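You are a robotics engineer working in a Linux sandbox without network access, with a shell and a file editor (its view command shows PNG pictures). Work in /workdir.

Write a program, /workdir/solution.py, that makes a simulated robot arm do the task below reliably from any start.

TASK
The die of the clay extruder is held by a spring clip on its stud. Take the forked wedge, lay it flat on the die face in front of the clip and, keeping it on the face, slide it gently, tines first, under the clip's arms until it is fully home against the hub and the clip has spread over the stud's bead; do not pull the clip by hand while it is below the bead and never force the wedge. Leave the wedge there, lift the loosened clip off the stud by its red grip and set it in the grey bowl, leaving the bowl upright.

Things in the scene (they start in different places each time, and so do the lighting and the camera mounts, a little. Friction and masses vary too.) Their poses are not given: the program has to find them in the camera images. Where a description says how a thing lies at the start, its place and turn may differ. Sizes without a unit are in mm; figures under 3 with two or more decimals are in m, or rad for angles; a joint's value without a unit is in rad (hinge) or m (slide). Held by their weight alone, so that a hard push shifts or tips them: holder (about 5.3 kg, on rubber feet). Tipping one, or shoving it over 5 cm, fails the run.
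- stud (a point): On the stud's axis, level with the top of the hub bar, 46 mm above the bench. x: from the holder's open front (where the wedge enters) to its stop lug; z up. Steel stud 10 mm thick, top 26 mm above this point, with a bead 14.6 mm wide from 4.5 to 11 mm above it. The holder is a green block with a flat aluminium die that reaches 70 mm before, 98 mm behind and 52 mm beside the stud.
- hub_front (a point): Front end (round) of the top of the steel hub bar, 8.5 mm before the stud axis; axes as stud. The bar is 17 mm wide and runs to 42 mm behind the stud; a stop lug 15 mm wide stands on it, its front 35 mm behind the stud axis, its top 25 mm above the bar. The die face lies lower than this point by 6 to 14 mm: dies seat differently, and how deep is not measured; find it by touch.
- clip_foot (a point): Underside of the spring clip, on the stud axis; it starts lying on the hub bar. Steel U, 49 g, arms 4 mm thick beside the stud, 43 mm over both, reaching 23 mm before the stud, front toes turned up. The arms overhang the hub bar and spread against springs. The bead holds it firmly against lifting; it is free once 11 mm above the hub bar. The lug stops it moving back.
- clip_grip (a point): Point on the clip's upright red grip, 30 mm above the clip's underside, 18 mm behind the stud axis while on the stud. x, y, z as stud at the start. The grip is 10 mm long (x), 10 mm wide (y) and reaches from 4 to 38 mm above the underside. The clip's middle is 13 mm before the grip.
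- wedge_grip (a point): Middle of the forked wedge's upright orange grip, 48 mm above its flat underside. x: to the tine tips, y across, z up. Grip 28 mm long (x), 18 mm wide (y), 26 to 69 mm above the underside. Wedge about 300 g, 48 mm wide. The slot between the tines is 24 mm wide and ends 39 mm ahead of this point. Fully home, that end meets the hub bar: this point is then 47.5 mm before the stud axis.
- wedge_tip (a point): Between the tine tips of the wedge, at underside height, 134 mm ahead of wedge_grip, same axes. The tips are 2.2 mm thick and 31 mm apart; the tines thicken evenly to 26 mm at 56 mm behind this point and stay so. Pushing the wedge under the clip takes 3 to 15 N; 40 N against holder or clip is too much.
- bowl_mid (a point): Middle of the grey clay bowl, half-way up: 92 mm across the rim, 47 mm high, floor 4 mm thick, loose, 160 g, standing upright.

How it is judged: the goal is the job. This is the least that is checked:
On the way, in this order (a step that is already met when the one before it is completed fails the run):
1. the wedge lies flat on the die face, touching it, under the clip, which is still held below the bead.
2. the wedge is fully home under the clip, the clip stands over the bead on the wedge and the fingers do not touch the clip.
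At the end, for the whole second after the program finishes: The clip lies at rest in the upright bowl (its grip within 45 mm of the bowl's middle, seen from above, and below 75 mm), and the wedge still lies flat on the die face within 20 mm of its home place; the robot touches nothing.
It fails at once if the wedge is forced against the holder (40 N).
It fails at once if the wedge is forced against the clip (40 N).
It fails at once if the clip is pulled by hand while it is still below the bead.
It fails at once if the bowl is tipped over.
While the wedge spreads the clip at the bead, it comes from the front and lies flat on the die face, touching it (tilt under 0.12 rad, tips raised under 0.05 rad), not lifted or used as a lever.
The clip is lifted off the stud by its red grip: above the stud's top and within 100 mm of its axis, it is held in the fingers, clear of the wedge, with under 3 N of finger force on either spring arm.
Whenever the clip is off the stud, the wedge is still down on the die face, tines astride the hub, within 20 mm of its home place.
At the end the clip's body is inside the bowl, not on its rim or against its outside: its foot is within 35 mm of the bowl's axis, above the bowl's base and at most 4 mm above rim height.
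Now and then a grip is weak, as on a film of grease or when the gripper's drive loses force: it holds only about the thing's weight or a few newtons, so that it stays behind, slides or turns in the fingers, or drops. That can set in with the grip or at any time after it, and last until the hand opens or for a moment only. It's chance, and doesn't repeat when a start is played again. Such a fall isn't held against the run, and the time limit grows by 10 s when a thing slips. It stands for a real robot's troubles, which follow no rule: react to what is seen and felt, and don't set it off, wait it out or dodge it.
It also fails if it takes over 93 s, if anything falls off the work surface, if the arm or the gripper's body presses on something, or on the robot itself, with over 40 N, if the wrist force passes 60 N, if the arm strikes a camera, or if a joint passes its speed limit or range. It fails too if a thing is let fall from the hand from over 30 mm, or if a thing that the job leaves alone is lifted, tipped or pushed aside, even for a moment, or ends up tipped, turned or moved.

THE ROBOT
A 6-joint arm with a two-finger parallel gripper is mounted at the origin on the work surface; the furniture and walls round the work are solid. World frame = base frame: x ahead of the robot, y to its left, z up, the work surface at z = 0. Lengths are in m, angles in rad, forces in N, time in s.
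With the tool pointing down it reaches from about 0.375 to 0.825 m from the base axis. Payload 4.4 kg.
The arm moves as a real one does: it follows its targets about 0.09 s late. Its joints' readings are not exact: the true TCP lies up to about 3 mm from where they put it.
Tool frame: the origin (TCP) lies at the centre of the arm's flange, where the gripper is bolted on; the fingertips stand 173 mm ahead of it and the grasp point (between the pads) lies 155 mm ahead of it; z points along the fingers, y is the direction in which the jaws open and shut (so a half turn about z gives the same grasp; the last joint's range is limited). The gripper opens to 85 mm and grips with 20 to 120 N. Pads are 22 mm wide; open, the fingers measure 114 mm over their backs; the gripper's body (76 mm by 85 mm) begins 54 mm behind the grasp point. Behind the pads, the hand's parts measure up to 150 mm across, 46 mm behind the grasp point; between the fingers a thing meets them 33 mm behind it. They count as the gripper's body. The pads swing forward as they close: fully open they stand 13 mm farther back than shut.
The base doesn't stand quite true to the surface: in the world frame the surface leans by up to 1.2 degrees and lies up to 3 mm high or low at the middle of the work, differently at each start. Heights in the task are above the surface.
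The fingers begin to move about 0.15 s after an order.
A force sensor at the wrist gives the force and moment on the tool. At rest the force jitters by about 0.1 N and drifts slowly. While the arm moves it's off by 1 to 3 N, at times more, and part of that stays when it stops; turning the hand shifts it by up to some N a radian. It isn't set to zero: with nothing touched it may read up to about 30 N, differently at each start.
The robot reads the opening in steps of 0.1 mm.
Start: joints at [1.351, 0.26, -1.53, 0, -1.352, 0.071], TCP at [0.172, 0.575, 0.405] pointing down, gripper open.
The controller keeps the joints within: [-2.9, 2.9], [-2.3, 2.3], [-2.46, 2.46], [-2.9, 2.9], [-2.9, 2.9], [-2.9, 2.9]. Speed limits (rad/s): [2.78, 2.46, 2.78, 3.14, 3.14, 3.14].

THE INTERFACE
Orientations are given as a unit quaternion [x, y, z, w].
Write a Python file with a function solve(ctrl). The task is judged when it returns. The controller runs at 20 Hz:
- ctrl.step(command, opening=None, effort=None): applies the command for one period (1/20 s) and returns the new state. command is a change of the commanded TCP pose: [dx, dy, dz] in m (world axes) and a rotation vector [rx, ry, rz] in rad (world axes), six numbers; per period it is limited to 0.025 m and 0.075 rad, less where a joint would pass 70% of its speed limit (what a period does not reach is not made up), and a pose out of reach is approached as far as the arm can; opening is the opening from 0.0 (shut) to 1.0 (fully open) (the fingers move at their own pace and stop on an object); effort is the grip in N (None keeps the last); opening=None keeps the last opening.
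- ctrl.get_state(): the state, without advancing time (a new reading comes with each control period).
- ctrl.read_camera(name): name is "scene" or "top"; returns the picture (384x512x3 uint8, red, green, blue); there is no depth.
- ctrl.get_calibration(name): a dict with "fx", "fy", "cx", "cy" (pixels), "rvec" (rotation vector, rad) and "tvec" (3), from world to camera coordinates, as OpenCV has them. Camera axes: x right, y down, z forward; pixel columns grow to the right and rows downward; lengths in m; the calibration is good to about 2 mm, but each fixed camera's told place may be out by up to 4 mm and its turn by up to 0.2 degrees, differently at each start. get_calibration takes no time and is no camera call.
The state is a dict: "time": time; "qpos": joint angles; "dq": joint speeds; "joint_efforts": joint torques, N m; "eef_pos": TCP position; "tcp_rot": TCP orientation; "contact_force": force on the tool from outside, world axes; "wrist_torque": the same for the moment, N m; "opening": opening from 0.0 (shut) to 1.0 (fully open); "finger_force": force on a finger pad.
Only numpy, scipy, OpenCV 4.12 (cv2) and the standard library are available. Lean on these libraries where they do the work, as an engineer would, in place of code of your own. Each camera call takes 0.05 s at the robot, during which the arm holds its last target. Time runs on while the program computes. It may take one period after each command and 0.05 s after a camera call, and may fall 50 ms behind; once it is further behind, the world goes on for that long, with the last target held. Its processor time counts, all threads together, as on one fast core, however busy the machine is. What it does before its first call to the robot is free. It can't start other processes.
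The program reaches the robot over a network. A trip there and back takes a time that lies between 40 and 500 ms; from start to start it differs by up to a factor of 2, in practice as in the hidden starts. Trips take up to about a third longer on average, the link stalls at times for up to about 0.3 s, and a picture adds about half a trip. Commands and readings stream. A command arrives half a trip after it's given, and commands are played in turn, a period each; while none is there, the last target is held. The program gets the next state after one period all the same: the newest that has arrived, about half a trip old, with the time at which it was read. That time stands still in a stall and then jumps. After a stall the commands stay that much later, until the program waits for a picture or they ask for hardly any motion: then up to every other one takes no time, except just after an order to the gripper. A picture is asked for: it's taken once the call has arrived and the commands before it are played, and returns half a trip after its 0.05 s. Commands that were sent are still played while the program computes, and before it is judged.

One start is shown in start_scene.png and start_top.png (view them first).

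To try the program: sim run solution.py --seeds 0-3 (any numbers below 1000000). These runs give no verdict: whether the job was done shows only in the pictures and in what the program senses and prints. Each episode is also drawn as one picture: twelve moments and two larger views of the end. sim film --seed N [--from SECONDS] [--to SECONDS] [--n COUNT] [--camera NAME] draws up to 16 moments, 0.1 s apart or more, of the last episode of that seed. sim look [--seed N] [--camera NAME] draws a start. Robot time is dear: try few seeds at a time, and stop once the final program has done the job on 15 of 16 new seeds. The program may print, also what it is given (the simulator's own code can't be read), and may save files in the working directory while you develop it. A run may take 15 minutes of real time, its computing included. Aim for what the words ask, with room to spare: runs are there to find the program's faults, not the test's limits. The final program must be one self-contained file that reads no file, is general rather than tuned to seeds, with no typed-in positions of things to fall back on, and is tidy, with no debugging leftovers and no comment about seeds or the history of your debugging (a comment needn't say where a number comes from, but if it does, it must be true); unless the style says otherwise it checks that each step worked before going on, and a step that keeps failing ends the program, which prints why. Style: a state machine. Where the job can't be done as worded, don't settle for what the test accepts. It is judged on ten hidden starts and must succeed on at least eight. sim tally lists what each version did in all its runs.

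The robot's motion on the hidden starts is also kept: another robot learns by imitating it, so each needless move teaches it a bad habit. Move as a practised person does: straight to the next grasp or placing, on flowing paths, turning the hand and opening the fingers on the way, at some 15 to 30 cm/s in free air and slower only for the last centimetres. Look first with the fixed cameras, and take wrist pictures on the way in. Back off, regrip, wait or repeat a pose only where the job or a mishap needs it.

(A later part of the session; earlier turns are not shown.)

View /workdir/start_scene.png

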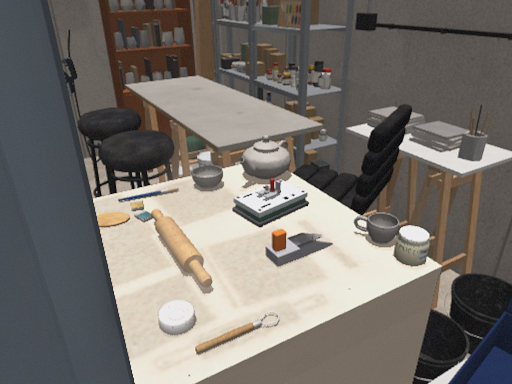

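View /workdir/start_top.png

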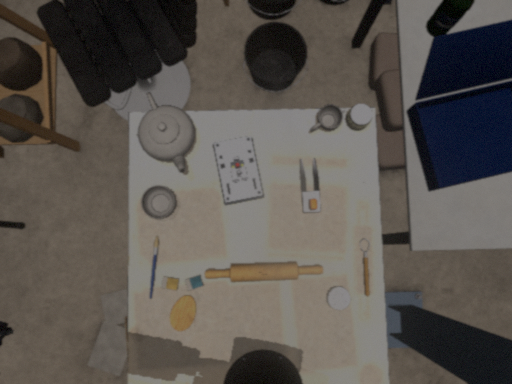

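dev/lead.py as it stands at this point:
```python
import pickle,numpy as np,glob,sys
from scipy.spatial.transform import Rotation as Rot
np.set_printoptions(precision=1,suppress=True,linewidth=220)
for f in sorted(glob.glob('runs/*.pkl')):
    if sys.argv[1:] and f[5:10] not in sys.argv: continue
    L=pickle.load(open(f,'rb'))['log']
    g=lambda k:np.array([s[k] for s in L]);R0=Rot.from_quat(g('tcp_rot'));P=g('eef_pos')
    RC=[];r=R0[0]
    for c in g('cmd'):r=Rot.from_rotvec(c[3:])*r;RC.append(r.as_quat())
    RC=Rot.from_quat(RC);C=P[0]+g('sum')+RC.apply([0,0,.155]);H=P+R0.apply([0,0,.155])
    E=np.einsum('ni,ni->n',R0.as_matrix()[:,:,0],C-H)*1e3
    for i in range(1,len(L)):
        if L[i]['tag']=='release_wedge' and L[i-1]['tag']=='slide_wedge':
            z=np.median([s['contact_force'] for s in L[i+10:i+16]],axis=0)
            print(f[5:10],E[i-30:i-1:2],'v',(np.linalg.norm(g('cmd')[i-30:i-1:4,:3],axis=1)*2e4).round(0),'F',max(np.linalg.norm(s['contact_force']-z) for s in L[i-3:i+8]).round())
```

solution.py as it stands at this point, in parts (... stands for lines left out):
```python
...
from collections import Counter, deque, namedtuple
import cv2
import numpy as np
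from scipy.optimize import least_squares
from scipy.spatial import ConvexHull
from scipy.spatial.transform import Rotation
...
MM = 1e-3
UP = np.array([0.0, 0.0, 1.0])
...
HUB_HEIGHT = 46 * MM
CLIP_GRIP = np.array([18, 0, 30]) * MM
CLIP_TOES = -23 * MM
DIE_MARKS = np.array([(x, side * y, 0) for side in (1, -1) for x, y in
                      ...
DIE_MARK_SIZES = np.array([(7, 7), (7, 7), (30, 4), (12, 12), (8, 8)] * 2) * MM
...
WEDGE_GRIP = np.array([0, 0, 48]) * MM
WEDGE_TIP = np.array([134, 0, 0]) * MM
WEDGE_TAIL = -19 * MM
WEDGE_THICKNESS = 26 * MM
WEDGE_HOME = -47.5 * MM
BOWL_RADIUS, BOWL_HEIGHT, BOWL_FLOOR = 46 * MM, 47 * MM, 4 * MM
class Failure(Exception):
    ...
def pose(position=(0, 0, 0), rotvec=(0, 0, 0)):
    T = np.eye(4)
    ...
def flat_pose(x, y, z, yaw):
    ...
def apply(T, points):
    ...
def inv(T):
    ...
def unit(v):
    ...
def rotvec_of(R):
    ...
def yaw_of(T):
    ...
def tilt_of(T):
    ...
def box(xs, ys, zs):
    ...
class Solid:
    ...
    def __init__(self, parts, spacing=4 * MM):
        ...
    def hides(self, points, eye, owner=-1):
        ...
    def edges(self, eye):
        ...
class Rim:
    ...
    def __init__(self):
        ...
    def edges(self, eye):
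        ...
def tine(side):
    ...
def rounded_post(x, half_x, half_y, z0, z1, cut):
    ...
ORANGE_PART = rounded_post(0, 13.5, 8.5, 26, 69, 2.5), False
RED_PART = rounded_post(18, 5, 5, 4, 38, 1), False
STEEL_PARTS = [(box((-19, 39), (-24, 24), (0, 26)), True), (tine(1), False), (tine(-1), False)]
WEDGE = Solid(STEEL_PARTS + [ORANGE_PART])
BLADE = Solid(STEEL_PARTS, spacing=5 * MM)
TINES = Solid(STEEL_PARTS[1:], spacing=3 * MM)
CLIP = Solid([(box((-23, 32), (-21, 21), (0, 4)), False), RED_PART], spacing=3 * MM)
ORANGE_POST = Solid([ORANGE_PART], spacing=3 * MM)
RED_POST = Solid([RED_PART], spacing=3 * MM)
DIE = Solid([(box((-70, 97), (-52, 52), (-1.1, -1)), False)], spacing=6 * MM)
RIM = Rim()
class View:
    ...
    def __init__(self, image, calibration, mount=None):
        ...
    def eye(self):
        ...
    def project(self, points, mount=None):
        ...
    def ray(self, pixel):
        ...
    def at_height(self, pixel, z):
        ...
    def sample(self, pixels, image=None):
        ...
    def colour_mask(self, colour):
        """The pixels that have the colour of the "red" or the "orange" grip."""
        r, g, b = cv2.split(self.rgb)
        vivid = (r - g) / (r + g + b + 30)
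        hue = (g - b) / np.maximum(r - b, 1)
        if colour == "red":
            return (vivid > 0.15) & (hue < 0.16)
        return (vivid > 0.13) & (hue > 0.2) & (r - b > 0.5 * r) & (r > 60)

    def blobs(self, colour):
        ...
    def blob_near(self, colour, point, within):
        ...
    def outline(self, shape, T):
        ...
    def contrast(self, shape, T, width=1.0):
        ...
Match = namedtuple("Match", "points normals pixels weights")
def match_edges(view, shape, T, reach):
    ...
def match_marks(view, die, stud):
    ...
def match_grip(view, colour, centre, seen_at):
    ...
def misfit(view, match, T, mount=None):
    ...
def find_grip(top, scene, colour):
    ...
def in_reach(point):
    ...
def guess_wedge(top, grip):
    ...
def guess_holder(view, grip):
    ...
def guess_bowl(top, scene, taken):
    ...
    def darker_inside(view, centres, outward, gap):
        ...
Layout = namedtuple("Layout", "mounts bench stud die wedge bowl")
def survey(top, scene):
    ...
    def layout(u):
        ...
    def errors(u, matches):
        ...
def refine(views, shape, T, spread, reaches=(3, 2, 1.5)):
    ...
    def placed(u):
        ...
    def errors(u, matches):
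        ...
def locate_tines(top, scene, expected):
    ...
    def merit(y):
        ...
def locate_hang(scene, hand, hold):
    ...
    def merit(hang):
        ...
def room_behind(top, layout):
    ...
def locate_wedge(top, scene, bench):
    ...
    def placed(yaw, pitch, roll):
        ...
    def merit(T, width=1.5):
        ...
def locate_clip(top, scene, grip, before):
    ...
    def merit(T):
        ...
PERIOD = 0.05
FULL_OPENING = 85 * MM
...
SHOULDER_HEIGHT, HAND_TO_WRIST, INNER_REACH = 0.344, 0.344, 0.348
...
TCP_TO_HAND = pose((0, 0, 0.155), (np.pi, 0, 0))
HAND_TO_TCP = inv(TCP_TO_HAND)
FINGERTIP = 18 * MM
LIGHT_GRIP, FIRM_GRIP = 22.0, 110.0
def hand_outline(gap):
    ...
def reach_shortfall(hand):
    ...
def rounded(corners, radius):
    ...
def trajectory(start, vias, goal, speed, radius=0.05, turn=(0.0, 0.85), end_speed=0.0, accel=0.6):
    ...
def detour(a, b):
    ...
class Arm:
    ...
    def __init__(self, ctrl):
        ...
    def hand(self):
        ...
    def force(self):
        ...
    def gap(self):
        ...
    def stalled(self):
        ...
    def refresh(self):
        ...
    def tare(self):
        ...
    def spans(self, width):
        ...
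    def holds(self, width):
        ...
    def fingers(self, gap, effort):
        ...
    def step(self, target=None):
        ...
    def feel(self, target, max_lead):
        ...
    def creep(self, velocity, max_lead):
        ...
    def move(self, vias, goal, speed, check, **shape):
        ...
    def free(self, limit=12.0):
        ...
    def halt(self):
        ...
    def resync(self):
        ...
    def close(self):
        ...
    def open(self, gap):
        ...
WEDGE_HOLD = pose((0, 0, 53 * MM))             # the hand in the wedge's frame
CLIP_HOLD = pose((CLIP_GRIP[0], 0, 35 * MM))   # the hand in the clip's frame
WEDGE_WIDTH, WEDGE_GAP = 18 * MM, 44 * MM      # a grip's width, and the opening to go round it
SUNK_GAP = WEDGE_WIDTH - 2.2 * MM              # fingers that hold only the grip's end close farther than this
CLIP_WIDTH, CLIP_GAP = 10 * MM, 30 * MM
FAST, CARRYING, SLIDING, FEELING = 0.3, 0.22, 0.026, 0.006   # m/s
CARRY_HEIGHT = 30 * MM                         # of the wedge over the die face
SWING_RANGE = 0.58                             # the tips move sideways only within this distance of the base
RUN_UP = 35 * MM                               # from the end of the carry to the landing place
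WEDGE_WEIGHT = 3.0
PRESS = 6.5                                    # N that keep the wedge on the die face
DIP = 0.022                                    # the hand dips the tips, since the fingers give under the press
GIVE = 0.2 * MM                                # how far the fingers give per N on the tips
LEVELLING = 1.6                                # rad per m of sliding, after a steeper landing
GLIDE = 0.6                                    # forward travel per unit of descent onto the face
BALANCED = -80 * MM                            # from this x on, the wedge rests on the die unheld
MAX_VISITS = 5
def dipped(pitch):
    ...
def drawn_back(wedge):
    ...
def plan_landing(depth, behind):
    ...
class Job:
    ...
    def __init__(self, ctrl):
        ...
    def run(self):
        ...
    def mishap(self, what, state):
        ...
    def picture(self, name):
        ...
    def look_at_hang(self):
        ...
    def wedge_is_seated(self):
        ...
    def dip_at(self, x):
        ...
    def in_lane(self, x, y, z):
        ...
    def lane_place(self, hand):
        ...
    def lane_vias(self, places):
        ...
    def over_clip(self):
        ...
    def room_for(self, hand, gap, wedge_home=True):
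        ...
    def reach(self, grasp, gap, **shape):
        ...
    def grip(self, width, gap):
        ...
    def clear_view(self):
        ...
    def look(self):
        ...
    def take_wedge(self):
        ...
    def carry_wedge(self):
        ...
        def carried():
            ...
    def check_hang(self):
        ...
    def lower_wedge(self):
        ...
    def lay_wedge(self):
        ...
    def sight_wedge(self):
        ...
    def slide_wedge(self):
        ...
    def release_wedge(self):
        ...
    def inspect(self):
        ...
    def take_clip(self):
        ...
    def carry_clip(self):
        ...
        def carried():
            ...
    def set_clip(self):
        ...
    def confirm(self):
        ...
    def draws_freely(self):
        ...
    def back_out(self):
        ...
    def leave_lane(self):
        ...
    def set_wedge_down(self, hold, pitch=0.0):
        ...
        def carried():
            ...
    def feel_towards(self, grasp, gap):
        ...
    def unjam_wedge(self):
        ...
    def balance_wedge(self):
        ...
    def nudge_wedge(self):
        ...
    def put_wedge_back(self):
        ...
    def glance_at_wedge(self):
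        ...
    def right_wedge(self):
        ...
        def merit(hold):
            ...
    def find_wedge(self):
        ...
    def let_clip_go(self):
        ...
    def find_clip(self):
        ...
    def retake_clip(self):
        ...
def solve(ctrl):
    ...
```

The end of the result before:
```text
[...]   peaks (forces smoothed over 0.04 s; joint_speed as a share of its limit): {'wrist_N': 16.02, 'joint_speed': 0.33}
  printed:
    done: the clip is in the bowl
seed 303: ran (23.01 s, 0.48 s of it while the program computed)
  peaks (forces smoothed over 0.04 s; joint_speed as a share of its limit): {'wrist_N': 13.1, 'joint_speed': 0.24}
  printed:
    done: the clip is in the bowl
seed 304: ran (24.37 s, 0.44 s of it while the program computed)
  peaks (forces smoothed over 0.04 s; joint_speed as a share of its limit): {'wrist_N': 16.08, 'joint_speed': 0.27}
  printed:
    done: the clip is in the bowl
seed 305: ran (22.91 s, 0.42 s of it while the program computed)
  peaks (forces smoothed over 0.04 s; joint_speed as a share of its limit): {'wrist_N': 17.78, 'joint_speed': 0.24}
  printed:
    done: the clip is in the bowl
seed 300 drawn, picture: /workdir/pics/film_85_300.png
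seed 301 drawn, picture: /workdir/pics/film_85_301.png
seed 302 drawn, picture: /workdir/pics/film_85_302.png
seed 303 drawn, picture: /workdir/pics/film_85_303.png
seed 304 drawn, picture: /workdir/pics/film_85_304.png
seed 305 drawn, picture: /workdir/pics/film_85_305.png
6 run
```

```bash
cd /workdir && cat > /tmp/cap.py <<'E'
import pickle
def solve(ctrl):
    cal={n:ctrl.get_calibration(n) for n in('top','scene')}
    key='%05d'%(int(abs(cal['top']['tvec'][0])*1e9)%100000);print(key)
    pics=[(n,'look',0,ctrl.read_camera(n),None) for _ in range(2) for n in('top','scene')]
    pickle.dump(dict(log=[],pics=pics,cal=cal),open(f'/workdir/starts/{key}.pkl','wb'))
E
mkdir -p starts; cp /tmp/cap.py cap.py; sim run cap.py --seeds 300 | grep -A1 printed; python3 - <<'E'
import pickle,cv2,numpy as np,glob,sys
sys.path.insert(0,'.')
import solution as S
d=pickle.load(open(glob.glob('starts/*.pkl')[0],'rb'))
ims=[]
for p in d['pics']:
    v=S.View(p[3],d['cal'][p[0]])
    print(p[0],[(c,[(b.round(),a) for b,a in v.blobs(c)]) for c in('red','orange')])
for p in d['pics'][:2]:
    v=S.View(p[3],d['cal'][p[0]]);im=p[3][...,::-1].copy();m=im.copy();m[v.colour_mask('red')]=(255,0,0);m[v.colour_mask('orange')]=(0,255,0)
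    ims.append(np.vstack([im[70:330,100:420],m[70:330,100:420]]))
cv2.imwrite('/tmp/a.png',cv2.resize(np.hstack(ims),None,fx=3,fy=3,interpolation=cv2.INTER_NEAREST))
E
```

View /tmp/a.png

```text
  printed:
    28919
top [('red', []), ('orange', [(array([225., 212.]), np.int32(61))])]
scene [('red', [(array([284.,  62.]), np.int32(12)), (array([296.,  67.]), np.int32(5)), (array([278.,  69.]), np.int32(17)), (array([335.,  71.]), np.int32(34)), (array([288.,  74.]), np.int32(6)), (array([290., 194.]), np.int32(47))]), ('orange', [(array([223., 187.]), np.int32(177))])]
top [('red', []), ('orange', [(array([225., 212.]), np.int32(61))])]
scene [('red', [(array([309.,   7.]), np.int32(6)), (array([284.,  62.]), np.int32(11)), (array([296.,  67.]), np.int32(5)), (array([278.,  69.]), np.int32(17)), (array([335.,  71.]), np.int32(34)), (array([288.,  73.]), np.int32(5)), (array([290., 194.]), np.int32(47))]), ('orange', [(array([223., 188.]), np.int32(178))])]
```

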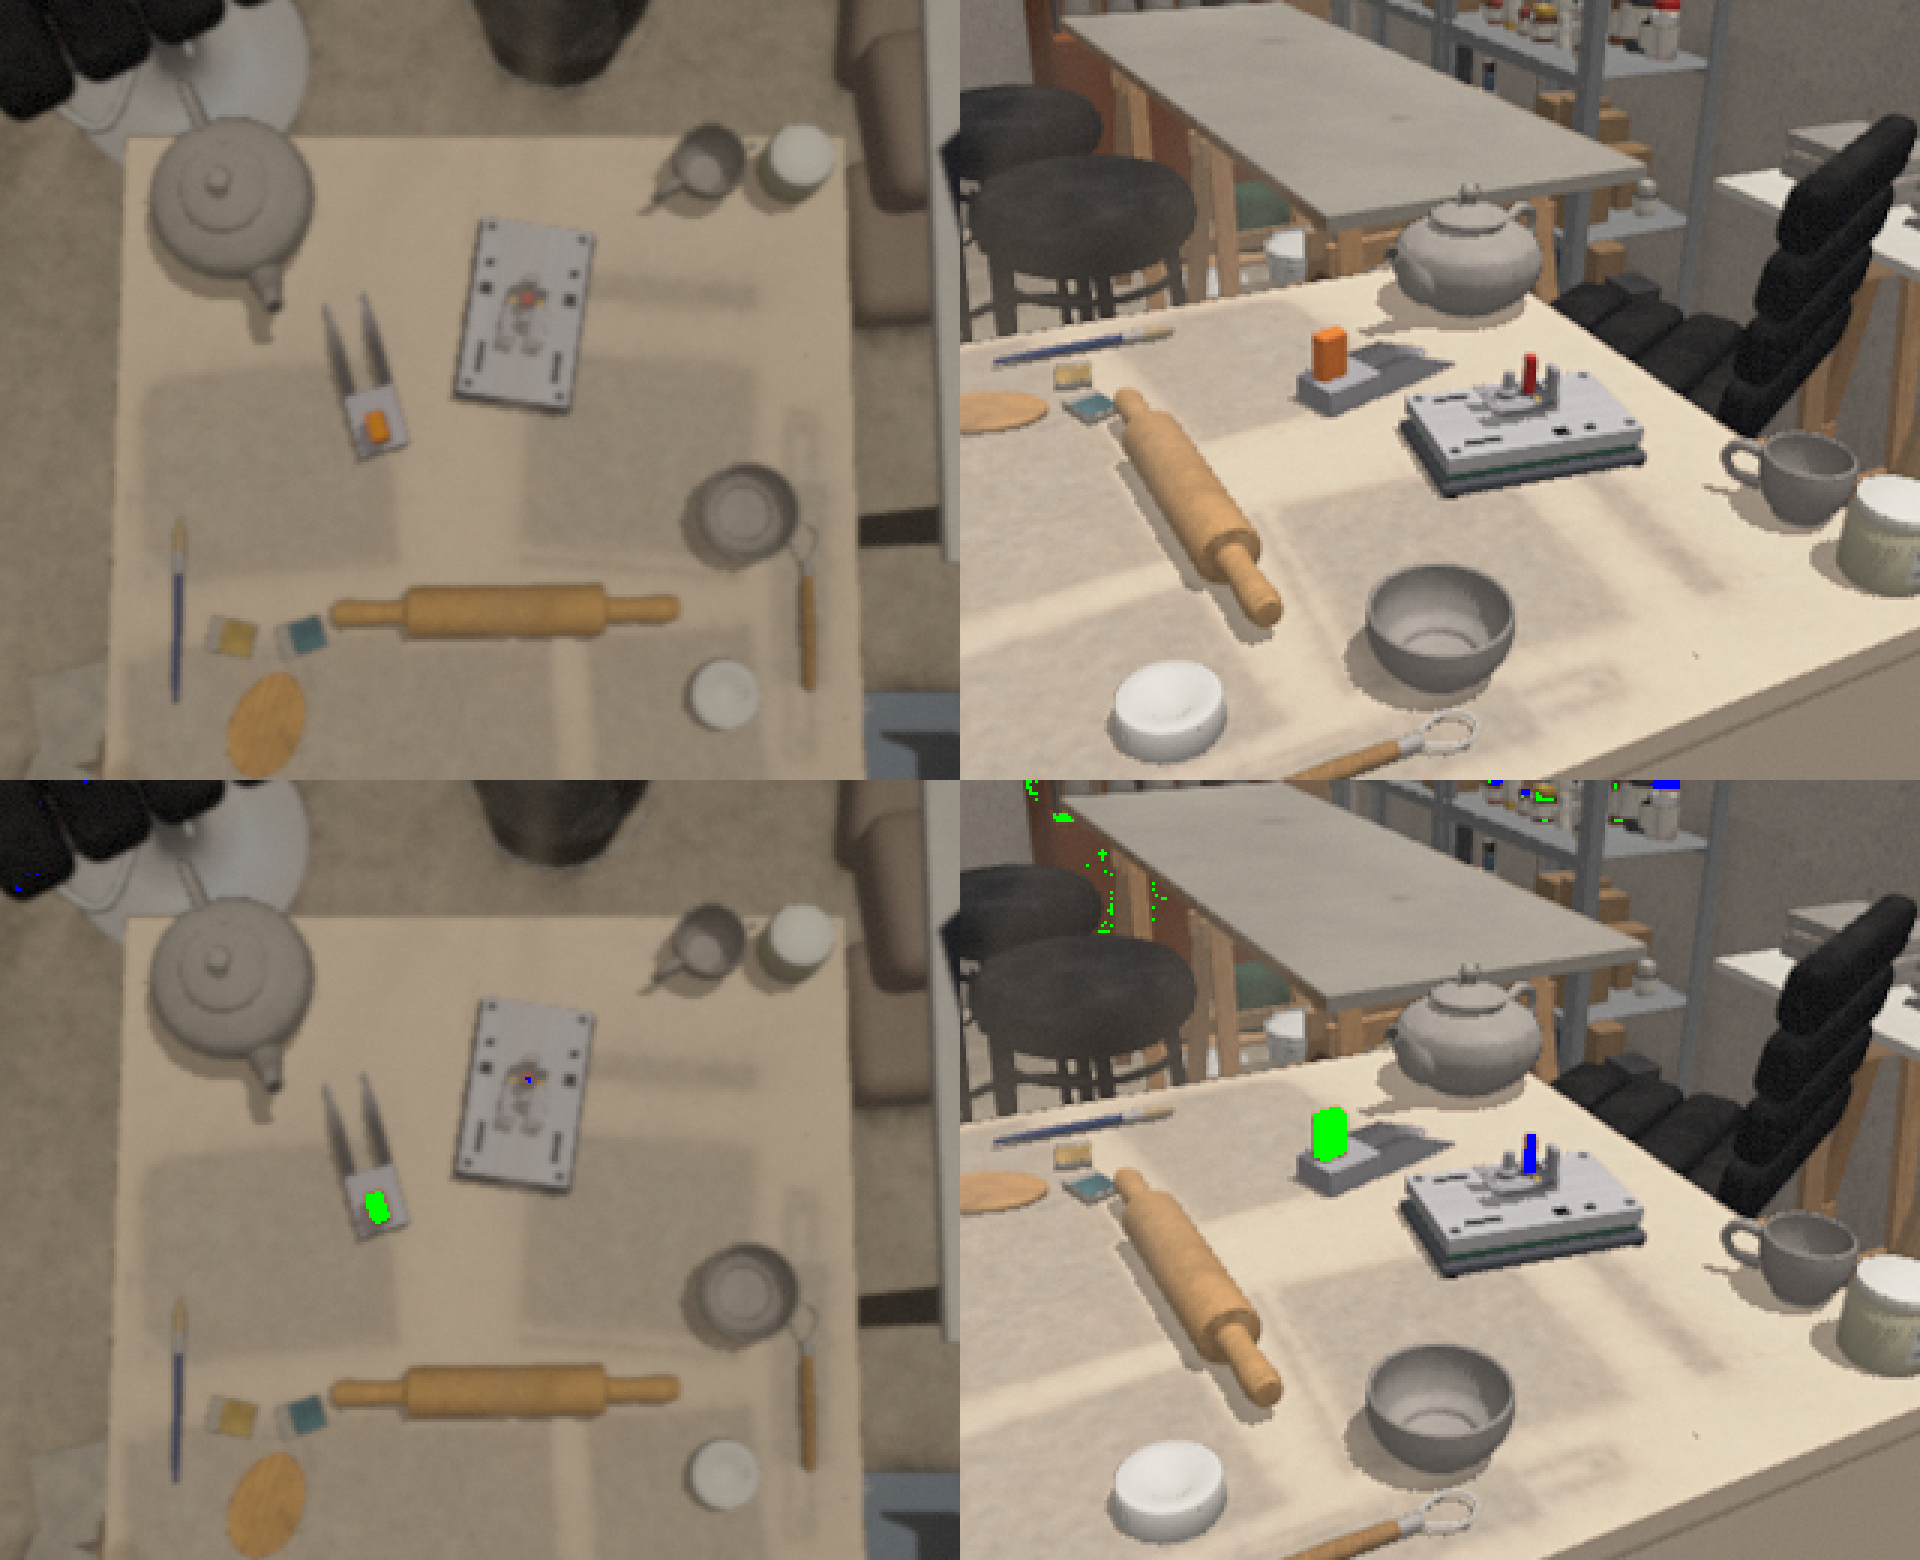

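```bash
cd /workdir && sed -i 's/range(2)/range(1)/' cap.py && sim run cap.py --seeds 400-439 | tail -1; cat > dev/red.py <<'E'
import pickle,cv2,numpy as np,glob,sys
sys.path.insert(0,'.')
import solution as S
old=S.View.colour_mask
def mask(self,c):
    if c!='red': return old(self,c)
    r,g,b=cv2.split(self.rgb);return ((r-g)/(r+g+b+30)>.09)&((g-b)/np.maximum(r-b,1)<.25)
for f in sorted(glob.glob('starts/*.pkl')+glob.glob('runs/*.pkl')):
    d=pickle.load(open(f,'rb'))
    top,scene=[S.View(p[3],d['cal'][p[0]]) for p in d['pics'][:2]]
    S.View.colour_mask=mask
    try: l=S.survey(top,scene)
    except Exception as e: print(f,'FAIL',e);continue
    out=[]
    for v in (top,scene):
        r,g,b=cv2.split(v.rgb);viv=(r-g)/(r+g+b+30);hue=(g-b)/np.maximum(r-b,1)
        u,w=v.project(S.apply(l.stud,S.CLIP_GRIP)).round().astype(int);win=np.s_[w-9:w+10,u-6:u+7]
        uo,wo=v.project(S.apply(l.wedge,S.WEDGE_GRIP)).round().astype(int);wn=np.s_[wo-14:wo+15,uo-12:uo+13]
        out+=['| old %2d new %2d peak %.2f n %d orange %3d'%(old(v,'red')[win].sum(),mask(v,'red')[win].sum(),viv[win].max(),len(v.blobs('red')),old(v,'orange')[wn].sum())]
    print(f[-9:-4],*out,'c %.2f %.2f'%(scene.contrast(S.WEDGE,l.wedge),scene.contrast(S.DIE,l.die)),'tips',(S.apply(l.wedge,S.WEDGE_TIP)[:2]*1e3).round(),'stud',(l.stud[:2,3]*1e3).round(),'dip %.3f'%S.plan_landing((S.inv(l.die)@l.stud)[2,3],S.room_behind(top,l))[1])
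E
python3 dev/red.py
```

```text
40 run
04669 | old 19 new 22 peak 0.61 n 7 orange  64 | old 40 new 45 peak 0.48 n 7 orange 172 c 0.66 0.69 tips [526. 148.] stud [632.   1.] dip 0.022
07469 | old 18 new 27 peak 0.60 n 7 orange  69 | old 51 new 53 peak 0.53 n 7 orange 181 c 0.52 0.50 tips [505. 182.] stud [522.  37.] dip 0.022
08561 | old 15 new 23 peak 0.59 n 13 orange  69 | old 56 new 63 peak 0.53 n 10 orange 375 c 0.72 0.62 tips [ 582. -294.] stud [ 555. -120.] dip 0.022
11900 | old 16 new 20 peak 0.57 n 15 orange  55 | old 50 new 53 peak 0.38 n 10 orange 158 c 0.66 0.66 tips [554. 255.] stud [517.   7.] dip 0.022
13299 | old 24 new 26 peak 0.70 n 12 orange  66 | old 46 new 52 peak 0.51 n 9 orange 283 c 0.57 0.59 tips [532. -94.] stud [596.  -3.] dip 0.022
13327 | old 16 new 22 peak 0.78 n 15 orange  62 | old 54 new 58 peak 0.55 n 6 orange 168 c 0.68 0.63 tips [537. 114.] stud [530. -68.] dip 0.022
29759 | old 19 new 23 peak 0.59 n 11 orange  77 | old 48 new 52 peak 0.55 n 7 orange 313 c 0.57 0.64 tips [ 577. -181.] stud [599.  80.] dip 0.022
35546 | old 17 new 25 peak 0.59 n 10 orange  64 | old 50 new 53 peak 0.56 n 11 orange 346 c 0.68 0.63 tips [ 507. -271.] stud [601.   9.] dip 0.022
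35949 | old 21 new 26 peak 0.72 n 14 orange  84 | old 54 new 61 peak 0.53 n 8 orange 163 c 0.65 0.62 tips [535. 263.] stud [520.  68.] dip 0.022
39965 | old 17 new 22 peak 0.39 n 4 orange  77 | old 44 new 57 peak 0.50 n 7 orange 135 c 0.61 0.73 tips [616. 285.] stud [623.  80.] dip 0.022
42875 | old 19 new 23 peak 0.64 n 6 orange  78 | old 50 new 51 peak 0.35 n 7 orange 293 c 0.59 0.60 tips [ 500. -130.] stud [529.  21.] dip 0.022
44549 | old 17 new 20 peak 0.64 n 18 orange  75 | old 51 new 57 peak 0.40 n 10 orange 150 c 0.70 0.62 tips [564. 289.] stud [536.  59.] dip 0.022
45823 | old 12 new 17 peak 0.30 n 1 orange  57 | old 43 new 45 peak 0.59 n 7 orange 166 c 0.66 0.65 tips [575. 110.] stud [610. -22.] dip 0.022
50261 | old 19 new 23 peak 0.58 n 19 orange  61 | old 45 new 51 peak 0.55 n 12 orange 179 c 0.73 0.65 tips [532. 181.] stud [614. -48.] dip 0.022
55156 | old 14 new 18 peak 0.34 n 1 orange  68 | old 51 new 54 peak 0.50 n 7 orange 299 c 0.66 0.64 tips [ 523. -147.] stud [506.  33.] dip 0.072
58051 | old 18 new 24 peak 0.60 n 3 orange  73 | old 48 new 60 peak 0.49 n 11 orange 291 c 0.69 0.60 tips [ 563. -130.] stud [573.  62.] dip 0.022
63001 | old 16 new 20 peak 0.65 n 7 orange  65 | old 61 new 66 peak 0.56 n 7 orange 173 c 0.65 0.65 tips [500. 164.] stud [ 545. -109.] dip 0.022
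80802 | old 15 new 18 peak 0.63 n 14 orange  73 | old 53 new 58 peak 0.38 n 6 orange 162 c 0.65 0.63 tips [554. 212.] stud [540.  45.] dip 0.022
90080 | old 20 new 22 peak 0.57 n 18 orange  63 | old 50 new 51 peak 0.44 n 7 orange 115 c 0.69 0.62 tips [ 551. -198.] stud [583. -26.] dip 0.022
90987 | old 19 new 22 peak 0.65 n 10 orange  78 | old 49 new 68 peak 0.47 n 12 orange 158 c 0.65 0.65 tips [523. 325.] stud [494. -14.] dip 0.098
91814 | old 13 new 20 peak 0.36 n 11 orange  60 | old 49 new 52 peak 0.40 n 9 orange 172 c 0.64 0.59 tips [493. 191.] stud [589.  61.] dip 0.022
02807 | old 17 new 22 peak 0.55 n 15 orange  73 | old 56 new 60 peak 0.56 n 7 orange 155 c 0.64 0.64 tips [537. 321.] stud [486. -50.] dip 0.086
07931 | old 16 new 22 peak 0.39 n 3 orange  78 | old 43 new 49 peak 0.50 n 11 orange 400 c 0.62 0.61 tips [ 546. -282.] stud [515.  81.] dip 0.022
08681 | old 12 new 17 peak 0.32 n 4 orange  62 | old 48 new 52 peak 0.33 n 7 orange 293 c 0.71 0.63 tips [ 625. -242.] stud [597. -15.] dip 0.022
09313 | old 19 new 22 peak 0.62 n 4 orange  63 | old 46 new 59 peak 0.55 n 8 orange 171 c 0.53 0.64 tips [531. 159.] stud [549.  22.] dip 0.022
09447 | old 18 new 23 peak 0.62 n 4 orange  65 | old 51 new 53 peak 0.52 n 8 orange 168 c 0.65 0.62 tips [521. 193.] stud [611.  27.] dip 0.022
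19957 | old 17 new 24 peak 0.61 n 9 orange  74 | old 47 new 54 peak 0.34 n 10 orange 155 c 0.63 0.59 tips [492. 208.] stud [550. -50.] dip 0.022
20144 | old 18 new 22 peak 0.66 n 7 orange  59 | old 42 new 51 peak 0.34 n 7 orange  52 c 0.64 0.67 tips [623. 147.] stud [570.  19.] dip 0.022
24877 | old 16 new 20 peak 0.67 n 20 orange  81 | old 47 new 65 peak 0.36 n 7 orange 151 c 0.65 0.64 tips [523. 294.] stud [508. -50.] dip 0.048
25002 | old 18 new 22 peak 0.59 n 19 orange  66 | old 46 new 53 peak 0.39 n 8 orange 303 c 0.69 0.61 tips [ 624. -214.] stud [587.  23.] dip 0.022
25239 | old 23 new 25 peak 0.58 n 9 orange  66 | old 55 new 61 peak 0.50 n 7 orange 245 c 0.69 0.68 tips [574. -75.] stud [600.  88.] dip 0.022
25518 | old 20 new 24 peak 0.64 n 17 orange  58 | old 44 new 53 peak 0.55 n 7 orange 249 c 0.71 0.71 tips [ 592. -132.] stud [630.  18.] dip 0.022
28919 | old  3 new 15 peak 0.19 n 7 orange  61 | old 47 new 54 peak 0.54 n 8 orange 177 c 0.70 0.62 tips [609. 145.] stud [578. -28.] dip 0.022
31658 | old 16 new 23 peak 0.43 n 1 orange  62 | old 51 new 62 peak 0.54 n 9 orange 168 c 0.58 0.62 tips [592. 196.] stud [557.  -9.] dip 0.022
35221 | old 14 new 17 peak 0.34 n 5 orange  62 | old 64 new 66 peak 0.55 n 7 orange 369 c 0.71 0.64 tips [ 557. -207.] stud [505. -71.] dip 0.072
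39318 | old 17 new 23 peak 0.53 n 10 orange  67 | old 43 new 53 peak 0.38 n 11 orange 356 c 0.62 0.66 tips [ 531. -242.] stud [550.  19.] dip 0.022
43831 | old 18 new 22 peak 0.43 n 7 orange  69 | old 51 new 55 peak 0.36 n 7 orange 328 c 0.52 0.59 tips [ 497. -252.] stud [525. -35.] dip 0.022
44399 | old 19 new 22 peak 0.59 n 17 orange  69 | old 47 new 55 peak 0.55 n 6 orange 182 c 0.66 0.64 tips [514. 241.] stud [609.  51.] dip 0.022
45152 | old 14 new 21 peak 0.36 n 9 orange  55 | old 47 new 53 peak 0.44 n 12 orange 142 c 0.65 0.71 tips [618. 258.] stud [645.  21.] dip 0.022
47597 | old 22 new 26 peak 0.60 n 7 orange  66 | old 51 new 54 peak 0.55 n 11 orange 271 c 0.70 0.63 tips [ 603. -157.] stud [552.  -2.] dip 0.022
50147 | old 20 new 25 peak 0.59 n 10 orange  62 | old 48 new 58 peak 0.54 n 8 orange 258 c 0.56 0.65 tips [ 619. -205.] stud [598.  36.] dip 0.022
51488 | old 11 new 16 peak 0.29 n 1 orange  77 | old 57 new 72 peak 0.36 n 11 orange 169 c 0.57 0.59 tips [497. 290.] stud [470. -99.] dip 0.110
52709 | old 16 new 20 peak 0.64 n 12 orange  57 | old 40 new 45 peak 0.53 n 10 orange 258 c 0.72 0.62 tips [ 593. -110.] stud [553.  33.] dip 0.022
53220 | old 21 new 28 peak 0.62 n 6 orange  67 | old 46 new 62 peak 0.51 n 11 orange 180 c 0.67 0.72 tips [581. 159.] stud [649.  49.] dip 0.022
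54159 | old 21 new 23 peak 0.56 n 14 orange  77 | old 51 new 62 peak 0.49 n 9 orange 177 c 0.67 0.63 tips [518. 292.] stud [583.  68.] dip 0.022
59229 | old 15 new 20 peak 0.37 n 10 orange  70 | old 51 new 55 peak 0.52 n 12 orange 170 c 0.62 0.66 tips [491. 241.] stud [498.  87.] dip 0.060
61073 | old 18 new 23 peak 0.44 n 2 orange  63 | old 52 new 62 peak 0.42 n 7 orange 204 c 0.49 0.62 tips [550. 131.] stud [515.   9.] dip 0.022
64890 | old 17 new 21 peak 0.35 n 20 orange  32 | old 45 new 51 peak 0.41 n 10 orange 160 c 0.68 0.73 tips [565. 236.] stud [643.  58.] dip 0.022
65808 | old 13 new 16 peak 0.29 n 6 orange  54 | old 51 new 56 peak 0.56 n 8 orange 173 c 0.71 0.64 tips [556. 199.] stud [567.  42.] dip 0.022
65903 | old 20 new 27 peak 0.61 n 7 orange  65 | old 45 new 51 peak 0.38 n 10 orange 131 c 0.67 0.72 tips [ 643. -109.] stud [628.   8.] dip 0.022
71412 | old 16 new 18 peak 0.61 n 7 orange  64 | old 38 new 48 peak 0.37 n 10 orange 145 c 0.65 0.66 tips [510. 244.] stud [516.  26.] dip 0.022
71469 | old 19 new 25 peak 0.65 n 8 orange  74 | old 62 new 69 peak 0.39 n 12 orange 172 c 0.47 0.42 tips [546.  89.] stud [530. -77.] dip 0.022
74736 | old 13 new 19 peak 0.32 n 1 orange  62 | old 51 new 63 peak 0.55 n 11 orange 295 c 0.64 0.66 tips [ 590. -225.] stud [600.  61.] dip 0.022
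76736 | old 14 new 22 peak 0.37 n 9 orange  65 | old 49 new 55 peak 0.40 n 7 orange 345 c 0.70 0.70 tips [ 575. -268.] stud [654.  15.] dip 0.022
84705 | old 19 new 28 peak 0.67 n 9 orange  68 | old 54 new 60 peak 0.41 n 8 orange 348 c 0.69 0.62 tips [ 544. -194.] stud [615.  81.] dip 0.022
starts/85011.pkl FAIL the clip's or the wedge's grip is not to be seen
85655 | old 16 new 20 peak 0.36 n 1 orange  69 | old 51 new 55 peak 0.37 n 11 orange 160 c 0.56 0.63 tips [580. 167.] stud [553.  52.] dip 0.022
86049 | old 19 new 23 peak 0.56 n 14 orange  67 | old 40 new 53 peak 0.37 n 10 orange 130 c 0.69 0.73 tips [ 559. -293.] stud [641.  58.] dip 0.022
89263 | old 21 new 25 peak 0.65 n 11 orange  76 | old 52 new 61 peak 0.51 n 7 orange 173 c 0.63 0.63 tips [562. 233.] stud [527.  47.] dip 0.022
89787 | old 17 new 24 peak 0.61 n 7 orange  71 | old 44 new 55 peak 0.52 n 10 orange 345 c 0.66 0.64 tips [ 518. -250.] stud [499.  49.] dip 0.096
91846 | old 17 new 23 peak 0.66 n 19 orange  62 | old 55 new 57 peak 0.55 n 7 orange 164 c 0.67 0.65 tips [527. 191.] stud [487. -33.] dip 0.110
97677 | old 21 new 27 peak 0.67 n 8 orange  67 | old 54 new 56 peak 0.54 n 6 orange 170 c 0.56 0.63 tips [559. 132.] stud [612. -51.] dip 0.022
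```

```bash
cd /workdir && cat > dev/v.py <<'E'
import pickle,cv2,numpy as np,glob,sys
sys.path.insert(0,'.')
import solution as S
rows=[]
for k in sys.argv[1:]:
    d=pickle.load(open(f'starts/{k}.pkl','rb'));ims=[]
    V=[S.View(p[3],d['cal'][p[0]]) for p in d['pics'][:2]]
    try:l=S.survey(*V)
    except Exception as e:l=None;print(k,e)
    for v,p,w in zip(V,d['pics'],(np.s_[110:290,130:370],np.s_[130:310,160:400])):
        im=p[3][...,::-1].copy();m=im.copy();m[v.colour_mask('red')]=(255,0,0);m[v.colour_mask('orange')]=(0,255,0)
        m=cv2.resize(m,None,fx=2,fy=2,interpolation=cv2.INTER_NEAREST)
        if l:
            for sh,T in((S.WEDGE,l.wedge),(S.DIE,l.die),(S.RIM,l.bowl)):
                for q in v.outline(sh,T)[1]:m[int(q[1]*2+1),int(q[0]*2+1)]=(0,0,255)
        ims+=[cv2.resize(im[w],None,fx=2,fy=2,interpolation=cv2.INTER_NEAREST),m[w[0].start*2:w[0].stop*2,w[1].start*2:w[1].stop*2]]
        print(k,p[0],[(c,[(b.round().tolist(),int(a)) for b,a in v.blobs(c) if b[1]>110]) for c in('red','orange')])
    rows.append(np.hstack(ims))
cv2.imwrite('/tmp/a.png',np.vstack(rows))
E
python3 dev/v.py 85011 20144 64890 71469
```

View /tmp/a.png

```text
85011 the clip's or the wedge's grip is not to be seen
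85011 top [('red', [([247.0, 149.0], 14)]), ('orange', [([14.0, 124.0], 27), ([28.0, 129.0], 21), ([47.0, 136.0], 20)])]
85011 scene [('red', [([286.0, 181.0], 44)]), ('orange', [([156.0, 121.0], 243), ([180.0, 132.0], 28), ([239.0, 235.0], 262)])]
20144 top [('red', [([247.0, 170.0], 18)]), ('orange', [([202.0, 207.0], 59)])]
20144 scene [('red', [([274.0, 184.0], 42)]), ('orange', [([217.0, 177.0], 35)])]
64890 top [('red', [([233.0, 146.0], 17)]), ('orange', [([175.0, 231.0], 27)])]
64890 scene [('red', [([296.0, 176.0], 45)]), ('orange', [([166.0, 123.0], 234), ([191.0, 134.0], 21), ([191.0, 179.0], 160)])]
71469 the wedge or the holder does not match the pictures
71469 top [('red', [([296.0, 186.0], 19)]), ('orange', [([199.0, 222.0], 74)])]
71469 scene [('red', [([287.0, 213.0], 64)]), ('orange', [([170.0, 124.0], 244), ([194.0, 134.0], 21), ([203.0, 185.0], 172)])]
```

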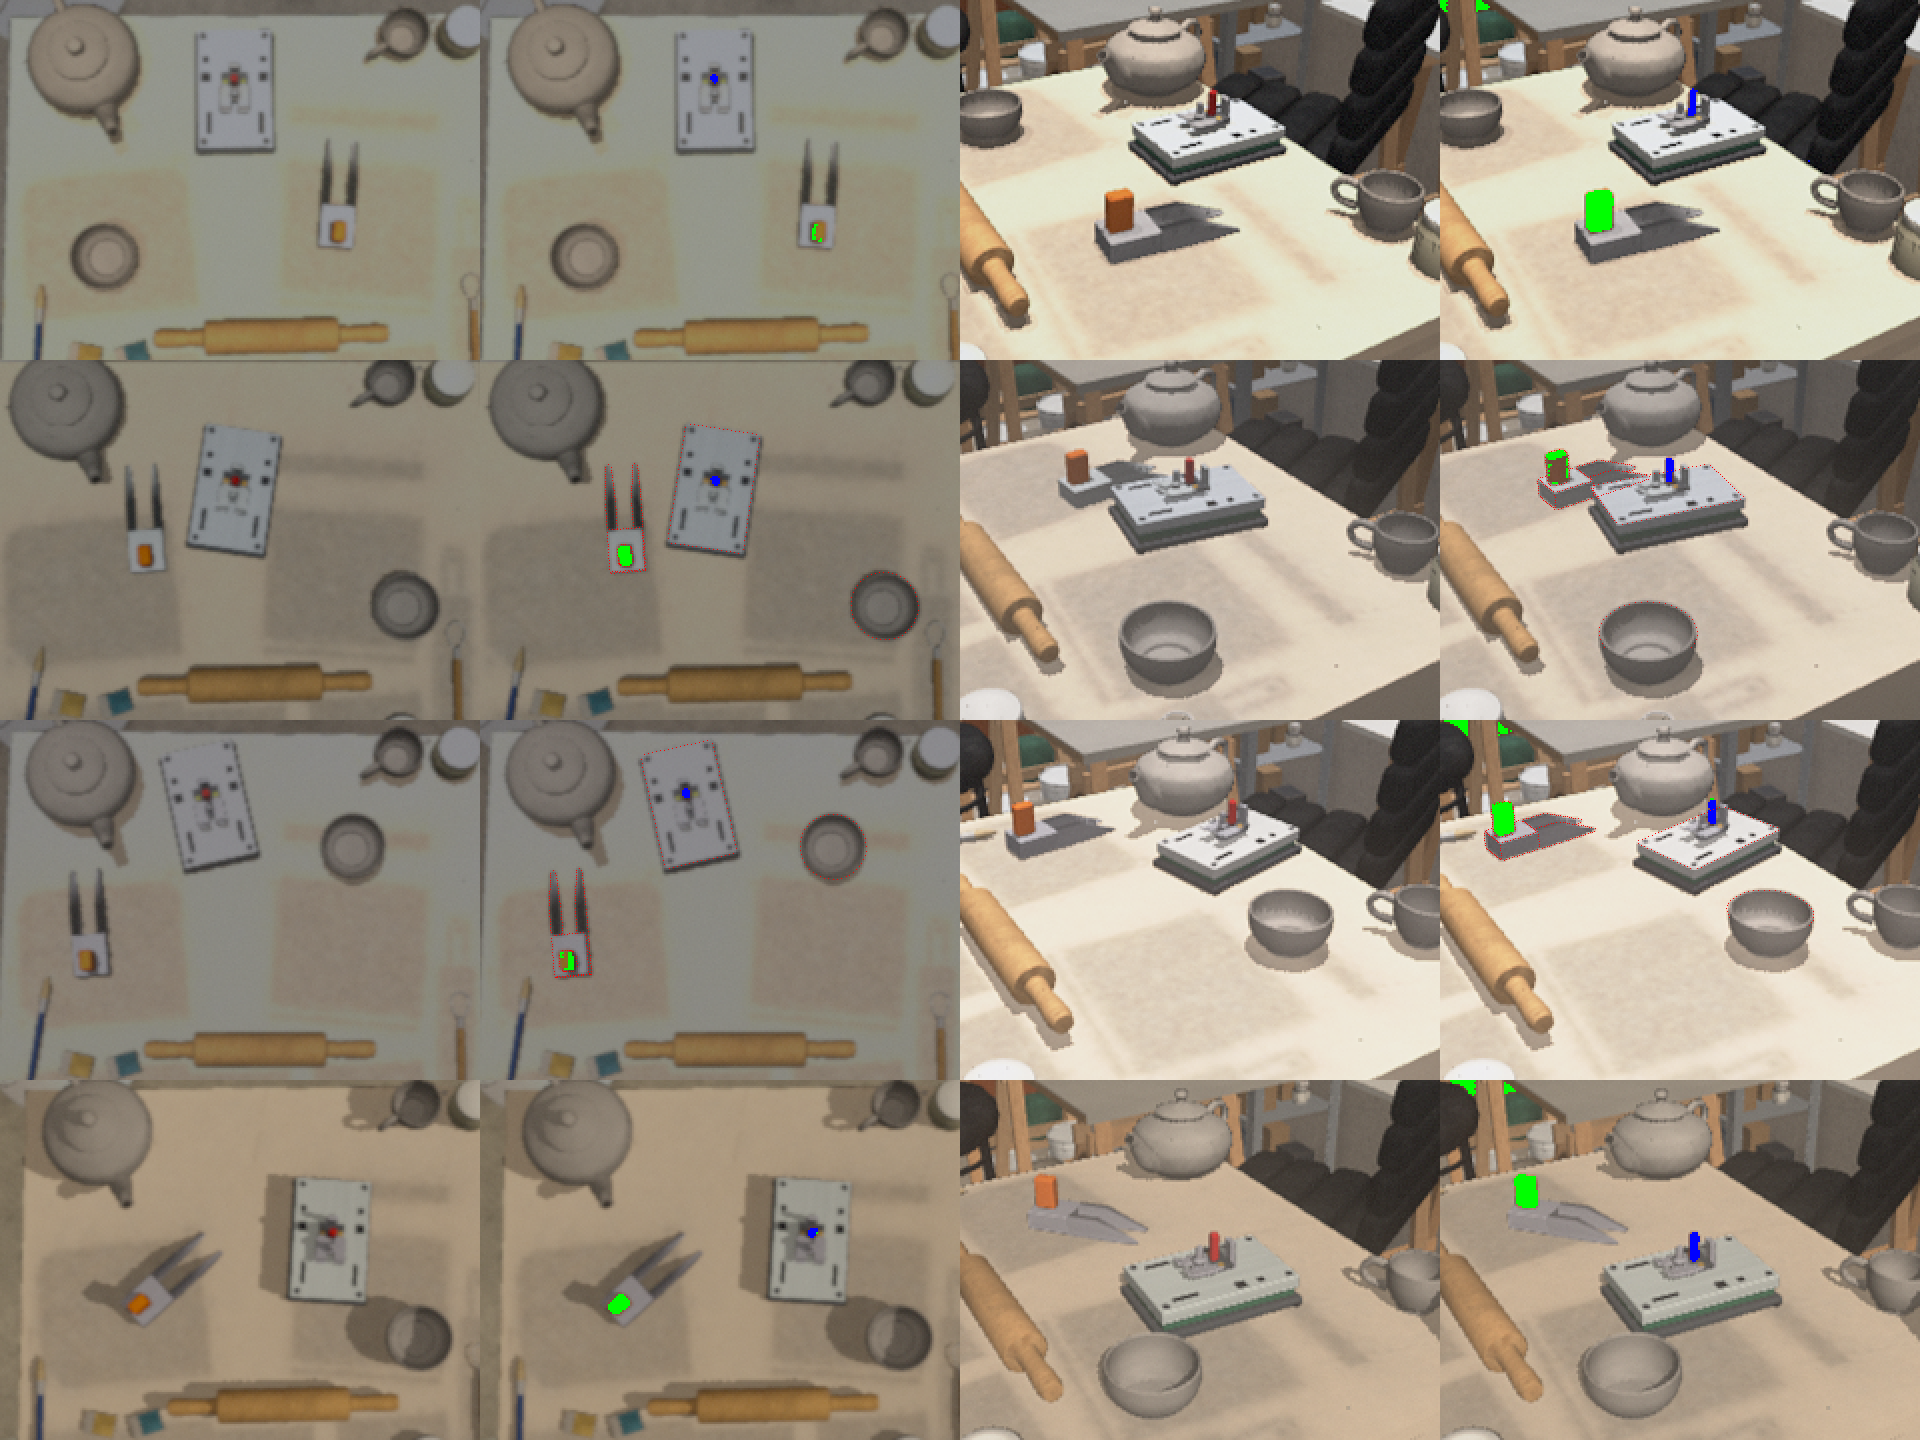

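```bash
cd /workdir && cat > dev/col.py <<'E'
import pickle,cv2,numpy as np,glob,sys,re
src=open('solution.py').read().replace('< 0.42:','< 0.2:').replace('vivid > 0.15) & (hue < 0.16','vivid > 0.09) & (hue < 0.22').replace('(vivid > 0.13) & (hue > 0.2) & (r - b > 0.5 * r)','((vivid > 0.13)|(r-b>.72*r)) & (hue > 0.2) & (r - b > 0.5 * r)')
S=type(sys)('S');exec(src,S.__dict__)
import matplotlib
E
cat > dev/col.py <<'E'
import pickle,cv2,numpy as np,glob,sys,re
src=open('solution.py').read().replace('< 0.42:','< 0.2:').replace('vivid > 0.15) & (hue < 0.16','vivid > 0.09) & (hue < 0.22').replace('(vivid > 0.13) & (hue > 0.2) & (r - b > 0.5 * r)','((vivid > 0.13)|(r-b>.7*r)) & (hue > 0.2) & (r - b > 0.5 * r)')
S=type(sys)('S');exec(src,S.__dict__)
im=np.full((800,1800,3),255,np.uint8);truth={}
for f in sorted(glob.glob('starts/*.pkl')+glob.glob('runs/*.pkl')):
    d=pickle.load(open(f,'rb'))
    V=[S.View(p[3],d['cal'][p[0]]) for p in d['pics'][:2]]
    try: l=S.survey(*V)
    except Exception as e: print(f,'FAIL',e);continue
    truth[f]=tuple(l)
    for k,v in enumerate(V):
        def poly(P,er):
            m=np.zeros((384,512),np.uint8);cv2.fillConvexPoly(m,cv2.convexHull((v.project(P)*16).astype(np.int32)),1,shift=4);return cv2.erode(m,np.ones((er,er)))>0
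        o=poly(S.apply(l.wedge,S.ORANGE_POST.corners),3);r_=poly(S.apply(l.stud,S.RED_POST.corners),3)
        bench=poly(np.array(S.box((.2,.72),(-.33,.35),(0,))),1)&~(cv2.dilate((o|r_).astype(np.uint8),np.ones((9,9)))>0)
        r,g,b=cv2.split(v.rgb);sat=(r-b)/(r+10);viv=(r-g)/(r+10)
        for m,c,n in((bench&(sat>.3),(120,120,120),300),(o,(0,140,255),25),(r_,(0,0,200),12)):
            i=np.flatnonzero(m);i=np.random.permutation(i)[:n]
            for x,y in zip(sat.flat[i],viv.flat[i]):cv2.circle(im,(int(k*900+x*880),int(790-y*780)),1,c,-1)
for k in(0,1):
    for t in np.arange(0,1.01,.1):
        cv2.line(im,(int(k*900+t*880),0),(int(k*900+t*880),800),(220,)*3);cv2.line(im,(0,int(790-t*780)),(1800,int(790-t*780)),(220,)*3);cv2.putText(im,'%.1f'%t,(int(k*900+t*880),798),0,.4,0);cv2.putText(im,'%.1f'%t,(k*900,int(790-t*780)),0,.4,0)
cv2.imwrite('/tmp/a.png',im);pickle.dump(truth,open('/tmp/truth.pkl','wb'))
E
python3 dev/col.py
```

View /tmp/a.png

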